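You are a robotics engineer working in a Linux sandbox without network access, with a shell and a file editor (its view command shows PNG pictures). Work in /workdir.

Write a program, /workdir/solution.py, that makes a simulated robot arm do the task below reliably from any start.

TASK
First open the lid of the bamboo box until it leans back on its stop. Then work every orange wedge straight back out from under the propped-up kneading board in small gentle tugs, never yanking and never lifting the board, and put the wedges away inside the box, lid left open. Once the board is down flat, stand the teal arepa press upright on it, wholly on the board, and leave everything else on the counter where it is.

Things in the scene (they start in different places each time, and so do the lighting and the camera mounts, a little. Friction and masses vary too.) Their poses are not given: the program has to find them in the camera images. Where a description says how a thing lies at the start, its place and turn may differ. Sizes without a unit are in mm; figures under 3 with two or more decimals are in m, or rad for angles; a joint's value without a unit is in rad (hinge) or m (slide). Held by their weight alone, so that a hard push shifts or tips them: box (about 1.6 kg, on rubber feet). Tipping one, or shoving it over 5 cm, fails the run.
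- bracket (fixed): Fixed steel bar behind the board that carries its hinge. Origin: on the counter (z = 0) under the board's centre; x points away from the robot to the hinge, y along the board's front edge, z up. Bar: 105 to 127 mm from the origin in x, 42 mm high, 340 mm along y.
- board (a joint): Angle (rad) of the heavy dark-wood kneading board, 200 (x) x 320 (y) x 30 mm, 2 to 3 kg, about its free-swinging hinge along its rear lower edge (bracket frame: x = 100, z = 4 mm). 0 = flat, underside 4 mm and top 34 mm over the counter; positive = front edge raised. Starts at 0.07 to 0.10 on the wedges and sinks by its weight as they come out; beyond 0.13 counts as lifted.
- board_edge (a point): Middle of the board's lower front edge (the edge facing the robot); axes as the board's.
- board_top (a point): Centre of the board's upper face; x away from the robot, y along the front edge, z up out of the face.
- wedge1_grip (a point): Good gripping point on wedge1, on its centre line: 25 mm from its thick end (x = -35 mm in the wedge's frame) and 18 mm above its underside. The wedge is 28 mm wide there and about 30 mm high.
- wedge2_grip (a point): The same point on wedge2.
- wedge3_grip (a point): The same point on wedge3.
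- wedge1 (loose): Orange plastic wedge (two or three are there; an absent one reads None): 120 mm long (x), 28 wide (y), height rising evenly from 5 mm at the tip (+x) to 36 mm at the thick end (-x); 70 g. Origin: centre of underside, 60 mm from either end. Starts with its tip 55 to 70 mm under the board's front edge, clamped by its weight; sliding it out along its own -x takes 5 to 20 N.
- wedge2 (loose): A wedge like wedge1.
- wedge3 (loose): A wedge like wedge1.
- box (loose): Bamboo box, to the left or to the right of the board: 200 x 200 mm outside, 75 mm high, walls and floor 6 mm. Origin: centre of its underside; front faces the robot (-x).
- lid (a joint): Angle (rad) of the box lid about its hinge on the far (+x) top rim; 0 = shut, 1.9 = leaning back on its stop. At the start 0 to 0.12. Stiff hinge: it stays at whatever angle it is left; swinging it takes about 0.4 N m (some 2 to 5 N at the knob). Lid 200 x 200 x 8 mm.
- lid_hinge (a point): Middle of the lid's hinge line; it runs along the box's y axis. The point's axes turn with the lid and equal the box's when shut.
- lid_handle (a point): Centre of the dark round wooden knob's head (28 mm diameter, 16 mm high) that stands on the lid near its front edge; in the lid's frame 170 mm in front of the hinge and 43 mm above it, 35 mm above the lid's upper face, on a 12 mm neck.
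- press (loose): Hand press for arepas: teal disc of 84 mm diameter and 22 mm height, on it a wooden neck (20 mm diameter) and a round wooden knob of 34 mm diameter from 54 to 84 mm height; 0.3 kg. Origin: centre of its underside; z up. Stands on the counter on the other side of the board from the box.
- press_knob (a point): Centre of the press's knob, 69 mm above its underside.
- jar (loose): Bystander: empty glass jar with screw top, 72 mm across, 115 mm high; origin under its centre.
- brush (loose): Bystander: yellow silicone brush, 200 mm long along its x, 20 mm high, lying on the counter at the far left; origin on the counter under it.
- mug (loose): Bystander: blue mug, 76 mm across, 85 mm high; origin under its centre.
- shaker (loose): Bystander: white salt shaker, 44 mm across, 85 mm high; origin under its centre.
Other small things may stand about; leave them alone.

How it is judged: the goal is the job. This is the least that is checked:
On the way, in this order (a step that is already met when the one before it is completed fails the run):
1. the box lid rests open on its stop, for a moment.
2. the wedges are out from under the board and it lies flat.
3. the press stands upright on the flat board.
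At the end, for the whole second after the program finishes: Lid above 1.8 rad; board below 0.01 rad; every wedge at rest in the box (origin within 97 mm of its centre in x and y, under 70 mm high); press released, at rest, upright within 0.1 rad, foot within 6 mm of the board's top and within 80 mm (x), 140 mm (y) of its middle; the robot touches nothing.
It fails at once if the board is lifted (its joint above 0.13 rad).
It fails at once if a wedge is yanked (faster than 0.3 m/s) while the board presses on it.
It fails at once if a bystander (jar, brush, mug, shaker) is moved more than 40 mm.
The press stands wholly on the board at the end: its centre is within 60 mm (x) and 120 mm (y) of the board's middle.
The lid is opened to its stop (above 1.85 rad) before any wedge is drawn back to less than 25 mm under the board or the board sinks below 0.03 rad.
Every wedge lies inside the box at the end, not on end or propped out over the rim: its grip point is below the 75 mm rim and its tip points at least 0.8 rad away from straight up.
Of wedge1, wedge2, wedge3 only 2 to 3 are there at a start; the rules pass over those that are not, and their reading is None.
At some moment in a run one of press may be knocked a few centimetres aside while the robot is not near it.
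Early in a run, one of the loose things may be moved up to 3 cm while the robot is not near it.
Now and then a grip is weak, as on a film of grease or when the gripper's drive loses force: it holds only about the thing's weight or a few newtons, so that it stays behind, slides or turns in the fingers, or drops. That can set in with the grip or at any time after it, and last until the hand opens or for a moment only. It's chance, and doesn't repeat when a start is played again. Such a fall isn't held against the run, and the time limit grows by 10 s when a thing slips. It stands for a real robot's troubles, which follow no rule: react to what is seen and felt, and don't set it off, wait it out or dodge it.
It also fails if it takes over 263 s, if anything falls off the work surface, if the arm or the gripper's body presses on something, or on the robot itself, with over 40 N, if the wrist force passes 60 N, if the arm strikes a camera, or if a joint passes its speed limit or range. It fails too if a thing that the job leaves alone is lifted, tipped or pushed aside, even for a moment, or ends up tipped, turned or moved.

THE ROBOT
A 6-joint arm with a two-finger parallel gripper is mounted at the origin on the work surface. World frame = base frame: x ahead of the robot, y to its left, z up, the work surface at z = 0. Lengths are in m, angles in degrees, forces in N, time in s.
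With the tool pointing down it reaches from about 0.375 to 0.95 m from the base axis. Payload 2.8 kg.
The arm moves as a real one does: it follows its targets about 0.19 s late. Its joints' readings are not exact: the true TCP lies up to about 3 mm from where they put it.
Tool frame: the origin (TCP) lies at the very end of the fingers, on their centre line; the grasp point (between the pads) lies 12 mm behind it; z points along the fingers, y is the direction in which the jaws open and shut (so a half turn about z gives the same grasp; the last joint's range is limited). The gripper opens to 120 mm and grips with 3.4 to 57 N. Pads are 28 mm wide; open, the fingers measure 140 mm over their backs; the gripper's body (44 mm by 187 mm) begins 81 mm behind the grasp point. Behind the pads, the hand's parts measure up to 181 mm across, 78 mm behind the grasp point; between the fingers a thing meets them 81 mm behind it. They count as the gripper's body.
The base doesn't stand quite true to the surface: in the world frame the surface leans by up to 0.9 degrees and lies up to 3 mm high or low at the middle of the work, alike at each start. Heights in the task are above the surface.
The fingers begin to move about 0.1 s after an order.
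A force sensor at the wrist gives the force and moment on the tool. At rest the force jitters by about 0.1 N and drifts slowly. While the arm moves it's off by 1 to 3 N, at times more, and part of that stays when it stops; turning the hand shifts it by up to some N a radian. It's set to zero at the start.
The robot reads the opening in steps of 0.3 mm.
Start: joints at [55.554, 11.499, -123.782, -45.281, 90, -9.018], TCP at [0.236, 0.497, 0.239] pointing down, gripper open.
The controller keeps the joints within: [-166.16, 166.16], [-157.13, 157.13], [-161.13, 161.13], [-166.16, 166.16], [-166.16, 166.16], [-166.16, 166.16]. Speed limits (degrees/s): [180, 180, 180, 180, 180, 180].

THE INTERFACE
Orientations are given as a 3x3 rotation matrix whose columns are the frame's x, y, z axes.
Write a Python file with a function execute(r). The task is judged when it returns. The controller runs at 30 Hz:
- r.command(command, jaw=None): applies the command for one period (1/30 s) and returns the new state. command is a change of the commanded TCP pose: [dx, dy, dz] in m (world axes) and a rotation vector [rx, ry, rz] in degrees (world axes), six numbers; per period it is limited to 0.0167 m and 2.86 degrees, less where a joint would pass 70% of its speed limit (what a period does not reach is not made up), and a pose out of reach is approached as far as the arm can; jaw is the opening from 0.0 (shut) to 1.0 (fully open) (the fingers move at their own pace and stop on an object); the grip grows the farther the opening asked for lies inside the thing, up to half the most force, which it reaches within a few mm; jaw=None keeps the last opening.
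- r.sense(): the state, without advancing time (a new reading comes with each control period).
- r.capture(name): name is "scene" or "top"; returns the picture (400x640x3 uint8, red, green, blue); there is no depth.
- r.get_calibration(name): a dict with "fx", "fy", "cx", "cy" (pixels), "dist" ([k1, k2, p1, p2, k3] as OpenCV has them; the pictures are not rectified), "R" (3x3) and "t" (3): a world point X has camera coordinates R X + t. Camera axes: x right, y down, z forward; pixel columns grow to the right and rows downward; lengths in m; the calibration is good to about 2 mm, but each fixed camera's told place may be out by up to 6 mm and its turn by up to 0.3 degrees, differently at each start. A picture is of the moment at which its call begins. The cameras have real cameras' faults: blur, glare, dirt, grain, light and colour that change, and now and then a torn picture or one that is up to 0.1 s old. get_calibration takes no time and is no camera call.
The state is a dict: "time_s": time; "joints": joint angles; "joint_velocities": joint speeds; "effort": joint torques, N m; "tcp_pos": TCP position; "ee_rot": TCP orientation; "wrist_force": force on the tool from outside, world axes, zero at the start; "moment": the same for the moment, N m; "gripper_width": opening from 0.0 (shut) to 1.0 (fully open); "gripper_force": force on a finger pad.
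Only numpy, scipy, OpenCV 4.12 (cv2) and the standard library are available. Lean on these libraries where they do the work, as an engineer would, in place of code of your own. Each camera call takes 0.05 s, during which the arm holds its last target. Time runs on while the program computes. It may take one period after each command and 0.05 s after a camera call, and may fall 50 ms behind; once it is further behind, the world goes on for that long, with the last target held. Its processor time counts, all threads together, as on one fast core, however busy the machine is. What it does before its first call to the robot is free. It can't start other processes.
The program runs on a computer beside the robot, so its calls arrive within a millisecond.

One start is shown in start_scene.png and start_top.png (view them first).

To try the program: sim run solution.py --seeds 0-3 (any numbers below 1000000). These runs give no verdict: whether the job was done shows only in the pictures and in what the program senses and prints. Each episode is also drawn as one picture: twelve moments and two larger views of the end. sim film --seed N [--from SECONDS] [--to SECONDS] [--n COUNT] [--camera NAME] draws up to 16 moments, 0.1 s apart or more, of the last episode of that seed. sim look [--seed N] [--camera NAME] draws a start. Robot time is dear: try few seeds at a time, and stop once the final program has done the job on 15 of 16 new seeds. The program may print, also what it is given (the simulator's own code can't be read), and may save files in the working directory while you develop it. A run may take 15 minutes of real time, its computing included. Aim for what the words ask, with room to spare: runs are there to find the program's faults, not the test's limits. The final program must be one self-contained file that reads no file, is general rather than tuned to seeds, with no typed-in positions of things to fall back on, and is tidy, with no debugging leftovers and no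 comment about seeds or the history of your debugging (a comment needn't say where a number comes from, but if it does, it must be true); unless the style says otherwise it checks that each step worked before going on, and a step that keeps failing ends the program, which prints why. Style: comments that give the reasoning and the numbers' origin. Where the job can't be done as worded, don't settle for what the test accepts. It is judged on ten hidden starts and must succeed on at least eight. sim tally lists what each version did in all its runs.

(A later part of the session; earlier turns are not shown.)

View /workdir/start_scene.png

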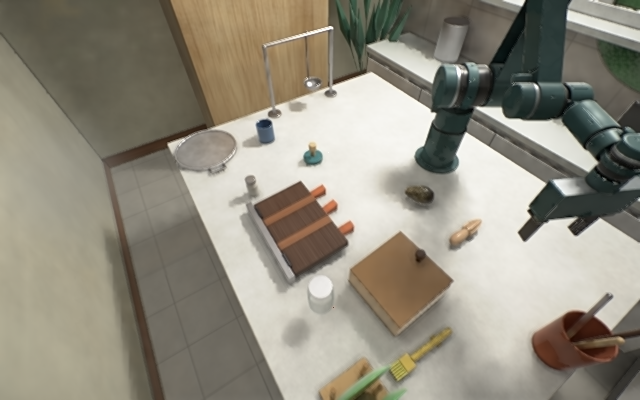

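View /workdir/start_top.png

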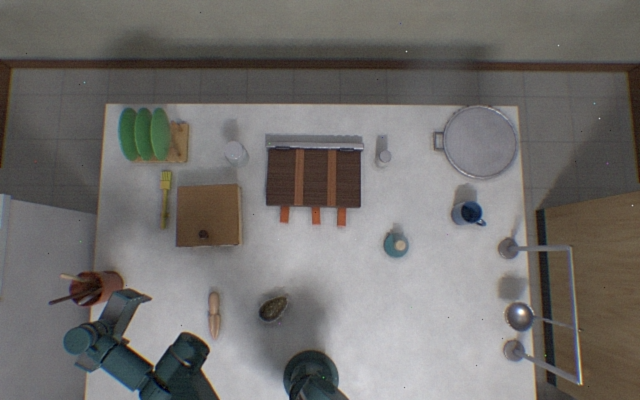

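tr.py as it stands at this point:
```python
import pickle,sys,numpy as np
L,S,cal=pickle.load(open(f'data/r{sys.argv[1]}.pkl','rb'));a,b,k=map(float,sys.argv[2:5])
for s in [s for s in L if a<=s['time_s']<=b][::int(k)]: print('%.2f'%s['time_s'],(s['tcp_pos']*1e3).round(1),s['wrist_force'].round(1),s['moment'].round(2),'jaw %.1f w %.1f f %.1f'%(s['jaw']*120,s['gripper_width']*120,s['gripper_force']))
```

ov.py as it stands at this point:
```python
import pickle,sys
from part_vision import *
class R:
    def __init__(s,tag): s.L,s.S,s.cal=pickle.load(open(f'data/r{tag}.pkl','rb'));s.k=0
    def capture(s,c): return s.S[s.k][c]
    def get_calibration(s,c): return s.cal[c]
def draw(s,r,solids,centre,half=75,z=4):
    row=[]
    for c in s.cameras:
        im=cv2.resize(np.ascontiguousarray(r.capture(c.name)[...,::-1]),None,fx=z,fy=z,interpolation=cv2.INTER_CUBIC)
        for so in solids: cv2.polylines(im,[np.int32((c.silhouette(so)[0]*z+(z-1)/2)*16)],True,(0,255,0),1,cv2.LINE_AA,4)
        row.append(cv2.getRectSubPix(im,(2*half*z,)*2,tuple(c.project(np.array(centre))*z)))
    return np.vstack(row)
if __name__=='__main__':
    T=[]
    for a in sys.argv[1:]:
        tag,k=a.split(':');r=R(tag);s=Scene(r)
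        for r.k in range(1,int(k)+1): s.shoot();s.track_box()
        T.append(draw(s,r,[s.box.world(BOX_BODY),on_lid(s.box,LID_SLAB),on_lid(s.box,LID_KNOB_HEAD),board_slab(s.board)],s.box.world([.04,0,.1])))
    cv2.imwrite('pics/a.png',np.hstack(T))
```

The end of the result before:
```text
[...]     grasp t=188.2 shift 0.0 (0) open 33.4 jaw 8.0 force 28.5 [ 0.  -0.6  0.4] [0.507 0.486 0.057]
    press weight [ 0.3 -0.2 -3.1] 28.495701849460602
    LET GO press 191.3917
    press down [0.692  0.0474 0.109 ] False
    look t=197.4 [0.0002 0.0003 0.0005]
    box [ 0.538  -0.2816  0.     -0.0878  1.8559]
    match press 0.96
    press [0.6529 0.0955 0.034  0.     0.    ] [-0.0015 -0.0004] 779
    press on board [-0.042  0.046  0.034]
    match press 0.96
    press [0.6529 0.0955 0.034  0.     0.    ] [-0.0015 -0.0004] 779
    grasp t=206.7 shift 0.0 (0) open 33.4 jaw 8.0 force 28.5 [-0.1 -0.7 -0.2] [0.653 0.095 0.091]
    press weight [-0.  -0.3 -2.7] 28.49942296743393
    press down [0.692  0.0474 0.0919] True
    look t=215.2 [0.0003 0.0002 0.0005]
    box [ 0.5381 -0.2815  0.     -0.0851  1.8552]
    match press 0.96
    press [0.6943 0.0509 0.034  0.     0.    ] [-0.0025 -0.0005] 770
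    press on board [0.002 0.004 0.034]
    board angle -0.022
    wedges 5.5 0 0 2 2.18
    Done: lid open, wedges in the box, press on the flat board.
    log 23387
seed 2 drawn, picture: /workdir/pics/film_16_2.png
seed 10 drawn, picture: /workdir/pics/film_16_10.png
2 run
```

View /workdir/pics/film_16_10.png

```bash
cd /workdir; python3 tr.py 23387 170.5 173.5 3; echo; python3 tr.py 23387 131 139 6; echo; python3 tr.py 14942 155 164 10;  python3 ov.py 14942:1 14942:3 23387:1 | tail -1
```

View /workdir/pics/a.png

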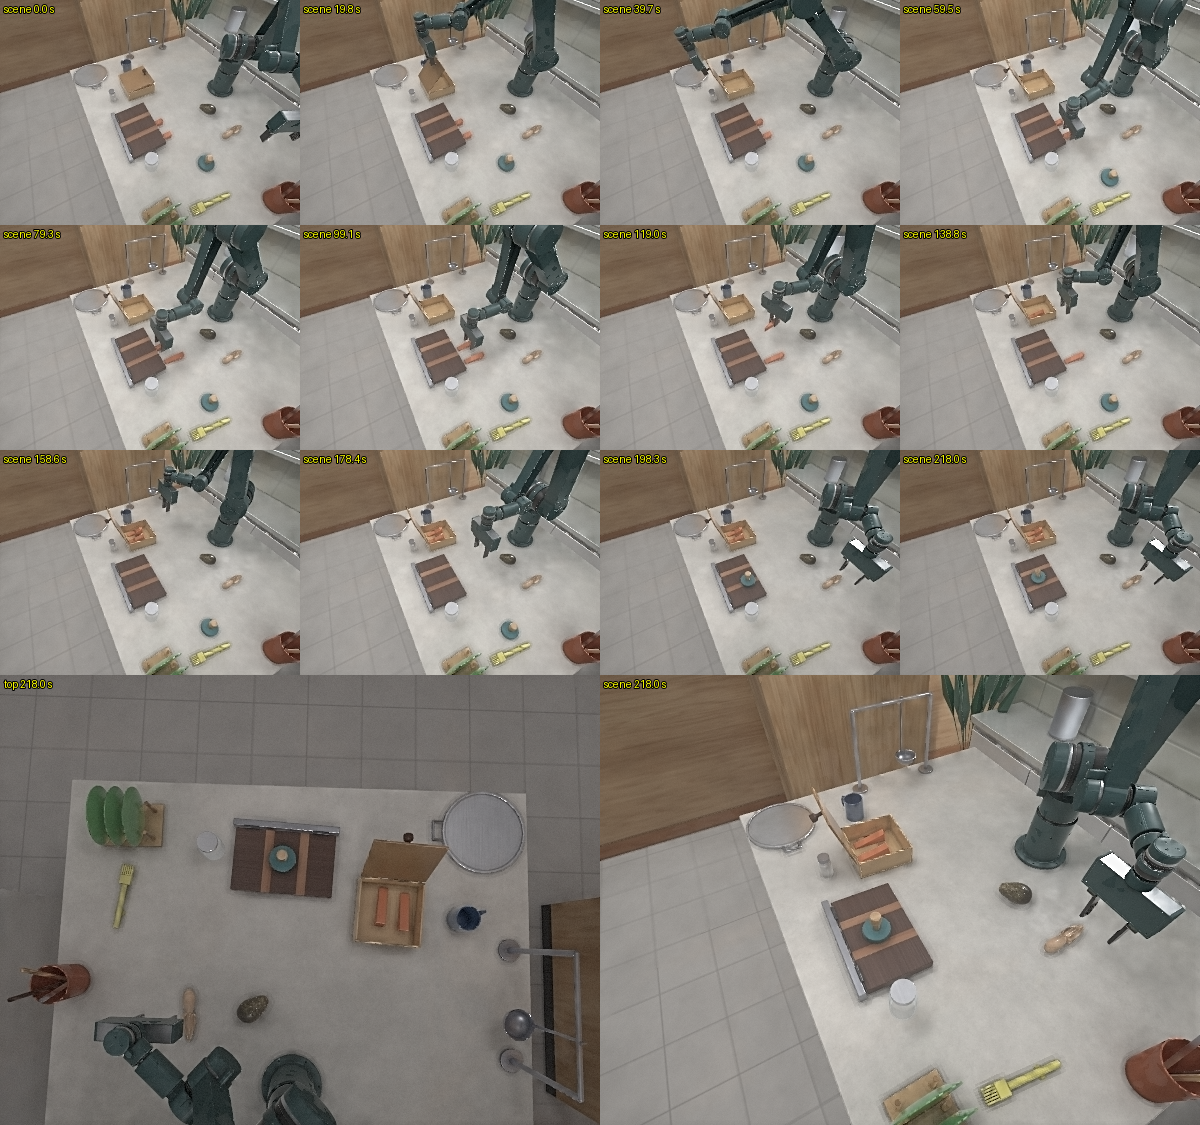

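```text
170.53 [499.1 475.7  57.3] [ 0.4 -0.6  1.1] [-0.13 -0.01 -0.  ] jaw 8.0 w 33.4 f 28.5
170.62 [499.1 475.7  57.3] [ 0.4 -0.6  0.9] [-0.13 -0.01  0.  ] jaw 8.0 w 33.4 f 28.5
170.72 [499.1 475.7  57.3] [ 0.3 -0.5  1.1] [-0.13 -0.01  0.01] jaw 8.0 w 33.4 f 28.5
170.82 [499.1 475.7  57.3] [ 0.3 -0.4  1. ] [-0.12 -0.01  0.  ] jaw 8.0 w 33.4 f 28.5
170.93 [499.1 475.7  57.3] [ 0.2 -0.6  1. ] [-0.12 -0.01  0.01] jaw 8.0 w 33.4 f 28.5
171.03 [498.2 475.3  57.5] [ 0.1 -0.3 -3.1] [ 0.02  0.01 -0.  ] jaw 8.0 w 33.4 f 28.5
171.12 [498.6 475.6  64.6] [ 0.3 -0.2 -2.8] [ 0.   -0.02  0.  ] jaw 8.0 w 33.4 f 28.5
171.22 [499.9 476.6  75.9] [ 0.7  1.2 -2.7] [ 0.03 -0.01 -0.  ] jaw 8.0 w 33.4 f 28.5
171.32 [500.2 476.7  86.3] [ 0.5 -0.5 -2.4] [-0.   -0.01  0.  ] jaw 8.0 w 33.4 f 28.5
171.43 [500.3 476.9  95.9] [-0.1  0.  -1.6] [0.02 0.01 0.01] jaw 8.0 w 33.4 f 28.5
171.53 [500.3 476.8 103.3] [ 1.5  0.6 -1.9] [-0.   -0.01 -0.  ] jaw 8.0 w 33.4 f 28.5
171.62 [500.  476.7 107.8] [ 0.2  0.7 -2. ] [ 0.01 -0.01 -0.  ] jaw 8.0 w 33.4 f 28.5
171.72 [499.6 476.4 109. ] [ 0.1  0.  -2.6] [0. 0. 0.] jaw 8.0 w 33.4 f 28.5
171.82 [499.5 476.2 109.2] [ 0.3  0.4 -2.4] [-0.   -0.01 -0.  ] jaw 8.0 w 33.4 f 28.5
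171.93 [499.4 476.2 109.3] [ 0.3  0.6 -2.5] [ 0.02 -0.    0.01] jaw 8.0 w 33.4 f 28.5
172.03 [499.5 476.2 109.6] [ 0.5  0.3 -2.8] [ 0.02 -0.03  0.  ] jaw 8.0 w 33.4 f 28.5
172.12 [498.8 475.8 109.8] [ 0.8 -0.2 -1.3] [ 0.03 -0.02 -0.  ] jaw 8.0 w 33.4 f 19.0
172.22 [499.1 473.  109.7] [0.5 0.7 1.5] [ 0.03  0.02 -0.  ] jaw 8.0 w 13.2 f 0.0
172.32 [501.5 466.3 108.8] [0.1 0.1 0.7] [ 0.01  0.02 -0.  ] jaw 8.0 w 8.6 f 0.0
172.43 [505.6 458.7 108.9] [-0.4  0.1  0.3] [ 0.02  0.   -0.01] jaw 8.0 w 8.1 f 0.0
172.53 [510.2 449.9 109.2] [0.7 0.1 1.6] [ 0.01 -0.    0.  ] jaw 8.0 w 8.1 f 0.0
172.62 [515.1 439.8 109.2] [0.5 2.2 1.3] [0.02 0.   0.01] jaw 8.0 w 8.1 f 0.0
172.72 [520.4 428.4 109.3] [-0.6  0.5  0.4] [ 0.01  0.   -0.  ] jaw 8.0 w 8.1 f 0.0
172.82 [526.2 416.  109.3] [-0.8  0.3  0.3] [0.03 0.01 0.01] jaw 8.0 w 8.1 f 0.0
172.93 [532.3 402.5 109.3] [ 0.5 -0.3 -0.7] [0. 0. 0.] jaw 8.0 w 8.1 f 0.0
173.03 [538.9 388.  109.4] [-1.3  0.9  0.6] [0.01 0.01 0.  ] jaw 8.0 w 8.1 f 0.0
173.12 [545.9 372.6 109.4] [ 1.1 -0.2 -0.2] [ 0. -0. -0.] jaw 8.0 w 8.1 f 0.0
173.22 [553.1 356.6 109.4] [0.8 1.1 0.5] [ 0.01 -0.    0.  ] jaw 8.0 w 8.1 f 0.0
173.32 [560.7 339.8 109.4] [ 1.  -0.6  0.6] [ 0.01 -0.   -0.  ] jaw 8.0 w 8.1 f 0.0
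173.43 [568.5 322.6 109.4] [-0.2  0.6  0.1] [ 0.01 -0.   -0.01] jaw 8.0 w 8.1 f 0.0

131.00 [ 485.9 -218.4   82.5] [ 1.  -0.7  0.9] [-0.2  -0.11  0.01] jaw 30.0 w 32.8 f 13.7
131.20 [ 485.9 -218.3   82.5] [ 0.6 -0.4  1.2] [-0.18 -0.05  0.01] jaw 26.0 w 32.2 f 25.5
131.40 [ 485.8 -218.2   82.5] [ 1.2 -1.2  1.4] [-0.29 -0.23  0.03] jaw 8.0 w 32.2 f 25.5
131.60 [ 485.8 -218.2   82.5] [ 1.3 -1.1  1.3] [-0.3  -0.22  0.02] jaw 8.0 w 32.2 f 25.5
131.80 [ 484.6 -217.1   83.8] [ 0.2  1.2 -1.2] [ 0.01 -0.   -0.  ] jaw 8.0 w 32.2 f 25.3
132.00 [ 484.7 -217.1  105. ] [-0.3 -0.5 -0.3] [0.01 0.01 0.01] jaw 8.0 w 32.2 f 25.3
132.20 [ 478.  -212.7  113.5] [1.8 0.  0.3] [-0.05 -0.1   0.01] jaw 8.0 w 32.2 f 25.3
132.40 [ 448.1 -199.8  115.5] [ 5.8 -8.4 -0.1] [-1.94 -0.83 -0.16] jaw 8.0 w 32.5 f 28.1
132.60 [ 411.7 -183.   115.4] [-0.5 -2.9  1.7] [-1.33 -0.53 -0.29] jaw 8.0 w 31.9 f 28.0
132.80 [ 394.2 -174.3  113.8] [ 0.5  1.2 -0.5] [ 0.08 -0.07  0.03] jaw 8.0 w 31.1 f 23.7
133.00 [ 391.8 -176.2  114.1] [ 0.2  0.3 -0.4] [-0.01 -0.02  0.01] jaw 8.0 w 30.8 f 25.0
133.20 [ 413.1 -190.4  117.3] [-1.5  0.6 -0.3] [ 0.01  0.08 -0.  ] jaw 8.0 w 30.8 f 25.8
133.40 [ 457.7 -212.2  117.2] [0.8 1.3 1.3] [ 0.01  0.02 -0.  ] jaw 8.0 w 30.8 f 25.8
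133.60 [ 503.5 -233.5  117.1] [ 0.9  0.8 -0. ] [-0.02 -0.06  0.  ] jaw 8.0 w 30.8 f 25.8
133.80 [ 525.9 -243.5  116.4] [ 1.1 -0.6 -0.1] [-0.02 -0.03 -0.  ] jaw 8.0 w 30.8 f 25.8
134.00 [ 528.4 -242.9  106.3] [-0.1 -0.1 -0.4] [0.02 0.02 0.  ] jaw 8.0 w 30.8 f 25.8
134.20 [ 530.7 -243.6   91.2] [-0.7  0.5  0.1] [-0.    0.01  0.  ] jaw 8.0 w 30.8 f 25.8
134.40 [ 531.2 -243.8   73. ] [ 0.1  0.9 -0.1] [-0.    0.02  0.  ] jaw 8.0 w 30.8 f 25.8
134.60 [ 531.2 -244.    59.4] [0.9 1.  0.1] [-0.01  0.01  0.  ] jaw 8.0 w 30.8 f 25.8
134.80 [ 531.7 -244.2   55.9] [0.7 0.  0.5] [-0.01  0.01  0.  ] jaw 8.0 w 30.8 f 25.7
135.00 [ 531.8 -244.4   55.7] [0.3 0.3 0.3] [0.01 0.02 0.01] jaw 8.0 w 30.8 f 25.7
135.20 [ 531.8 -244.5   55.4] [0.8 0.2 0.7] [0.02 0.01 0.  ] jaw 8.0 w 30.8 f 25.7
135.40 [ 531.3 -244.2   51.9] [-0.4  0.6  1. ] [0.01 0.07 0.01] jaw 8.0 w 30.8 f 25.4
135.60 [ 531.6 -244.5   48.1] [-0.  -0.3  0.9] [-0.01  0.08 -0.01] jaw 8.0 w 30.8 f 24.9
135.80 [ 531.6 -244.4   44.1] [0.2 0.2 0.7] [-0.05  0.04  0.  ] jaw 8.0 w 19.0 f 0.0
136.00 [ 532.4 -245.    42.7] [-0.7  1.5  3.9] [ 0.12  0.2  -0.01] jaw 8.0 w 8.1 f 1.1
136.20 [ 532.5 -244.8   42.5] [-0.7  0.9  5.4] [ 0.12  0.13 -0.  ] jaw 8.0 w 8.1 f 1.9
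136.40 [ 532.3 -244.9   42.6] [0.5 0.1 4.4] [-0.    0.01  0.  ] jaw 25.8 w 12.4 f 1.5
136.60 [ 531.4 -244.3   42.4] [0.  0.4 0.5] [-0.01  0.02 -0.  ] jaw 40.0 w 32.8 f 0.0
136.80 [ 532.  -244.6   43.6] [ 0.2 -0.1  0.6] [-0.02  0.    0.01] jaw 40.0 w 40.0 f 0.0
137.00 [ 531.6 -244.4   44.6] [ 0.2  0.3 -0.4] [-0.    0.01  0.  ] jaw 40.0 w 40.0 f 0.0
137.20 [ 532.8 -245.1   65.7] [-0.6  0.9 -1.2] [ 0.02  0.   -0.  ] jaw 40.0 w 40.0 f 0.0
137.40 [ 533.7 -245.7   99.8] [0.3 0.2 0.2] [-0.01 -0.    0.01] jaw 40.0 w 40.0 f 0.0
137.60 [ 530.6 -243.8  115.2] [0.1 0.  2.4] [-0.05 -0.07  0.01] jaw 68.0 w 57.6 f 0.0
137.80 [ 501.5 -226.3  113.3] [ 1.  -2.   2.5] [-0.03 -0.07  0.01] jaw 68.0 w 67.9 f 0.0
138.00 [ 454.6 -204.9  113.7] [1.  1.2 1. ] [0.   0.01 0.02] jaw 68.0 w 67.9 f 0.0
138.20 [ 410.9 -185.   113.9] [ 1.5 -0.8 -0.4] [0.03 0.06 0.01] jaw 68.0 w 67.9 f 0.0
138.40 [ 394.7 -176.9  114.9] [ 0.2 -0.1  1.5] [0.04 0.   0.01] jaw 68.0 w 67.9 f 0.0
138.60 [ 398.3 -163.9  115.2] [-0.4 -0.4 -0.2] [-0.03  0.01  0.01] jaw 68.0 w 67.9 f 0.0
138.80 [ 410.3 -129.9  115.1] [ 0.2 -1.2  1.7] [-0.03  0.    0.01] jaw 68.0 w 67.9 f 0.0
139.00 [422.6 -81.7 115.1] [3.5 0.6 1.2] [-0.01 -0.01  0.01] jaw 68.0 w 67.9 f 0.0

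155.00 [ 378.9 -106.2    7.3] [0.  0.3 0.6] [ 0.01 -0.02 -0.  ] jaw 38.0 w 40.6 f 0.0
155.33 [ 378.9 -106.2    7.3] [0.1 0.1 0.6] [-0.02 -0.    0.  ] jaw 31.3 w 34.0 f 0.1
155.67 [ 378.9 -106.2    7.3] [-0.1 -0.   0.6] [-0.03 -0.01 -0.  ] jaw 24.7 w 27.9 f 28.5
156.00 [ 378.9 -106.2    7.3] [-0.   0.1  0.7] [ 0.    0.01 -0.01] jaw 8.0 w 27.9 f 7.8
156.33 [ 381.4 -107.7   22.6] [ 0.7 -0.  -1.1] [ 0.02 -0.01 -0.01] jaw 8.0 w 27.9 f 28.5
156.67 [ 382.4 -108.3   81.2] [ 0.   1.  -0.7] [ 0.01 -0.   -0.  ] jaw 8.0 w 27.9 f 28.5
157.00 [ 380.6 -107.1  114.1] [-0.5 -0.4  0. ] [-0.05  0.02 -0.01] jaw 8.0 w 27.9 f 28.5
157.33 [386.4 -76.4 113.7] [ 0.   1.1 -0.8] [-0.04 -0.02 -0.  ] jaw 8.0 w 27.9 f 28.5
157.67 [402.2  -6.1 115.4] [-0.2 -0.5  1.8] [-0.01 -0.02 -0.  ] jaw 8.0 w 27.9 f 28.5
158.00 [403.1  88.3 117.1] [0.8 1.4 0.8] [ 0.02 -0.03 -0.  ] jaw 8.0 w 27.9 f 28.5
158.33 [382.  178.3 117.1] [ 1.2 -0.7 -0.4] [ 0.04 -0.01 -0.  ] jaw 8.0 w 27.9 f 28.5
158.67 [356.1 236.6 117. ] [ 0.  -0.6 -0.7] [ 0.05  0.02 -0.  ] jaw 8.0 w 27.9 f 28.5
159.00 [359.8 257.1 115.3] [-0.6  0.  -0.6] [-0.02  0.04  0.  ] jaw 8.0 w 27.9 f 28.5
159.33 [407.9 291.8 115.2] [1.3 1.  0.7] [ 0.04 -0.06 -0.01] jaw 8.0 w 27.9 f 28.5
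159.67 [420.3 301.5 107.6] [-0.1 -0.  -0.2] [ 0.    0.02 -0.  ] jaw 8.0 w 27.9 f 28.5
160.00 [422.4 302.7  81.8] [1.  0.  0.2] [ 0.01 -0.01 -0.  ] jaw 8.0 w 27.9 f 28.5
160.33 [422.8 302.9  58.2] [ 0.4 -0.2 -0.6] [0.01 0.   0.  ] jaw 8.0 w 27.9 f 28.5
160.67 [423.3 303.2  55.7] [-0.  -0.  -0.3] [ 0.01 -0.01 -0.  ] jaw 8.0 w 27.9 f 28.5
161.00 [423.1 303.   53.8] [-0.1 -0.1 -0. ] [ 0.01 -0.    0.  ] jaw 8.0 w 27.9 f 28.5
161.33 [423.1 303.1  47.4] [-0.2 -0.2  0.3] [ 0.01 -0.01  0.01] jaw 8.0 w 27.9 f 28.5
161.67 [423.1 303.1  40.7] [-0.5  0.2  0.2] [ 0.   -0.01  0.  ] jaw 8.0 w 27.9 f 28.5
162.00 [423.1 303.1  34.1] [-0.3  0.2 -0. ] [ 0.01 -0.01 -0.  ] jaw 8.0 w 27.9 f 28.5
162.33 [423.1 303.1  27.4] [ 0.2 -0.2 -0.3] [ 0.02 -0.01 -0.  ] jaw 8.0 w 27.9 f 28.5
162.67 [423.  303.   22.5] [-0.2  0.2 -0.3] [ 0.01 -0.01 -0.  ] jaw 8.0 w 27.9 f 28.5
163.00 [423.  303.4  21.6] [-0.2  0.  -0.2] [ 0.01 -0.01 -0.  ] jaw 8.0 w 27.9 f 28.5
163.33 [422.9 303.3  18.9] [ 0.   0.2 -0.1] [ 0.02 -0.   -0.  ] jaw 8.0 w 27.9 f 28.5
163.67 [423.1 303.5  18.2] [-2.3 -0.6  4. ] [-0.19  0.21 -0.06] jaw 8.0 w 27.9 f 28.5
164.00 [422.8 303.4  17.9] [-0.3 -0.1  0.5] [-0.01  0.01  0.  ] jaw 36.9 w 30.8 f 0.0
box [ 0.5385 -0.2938  0.     -0.0878  0.8864]
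```

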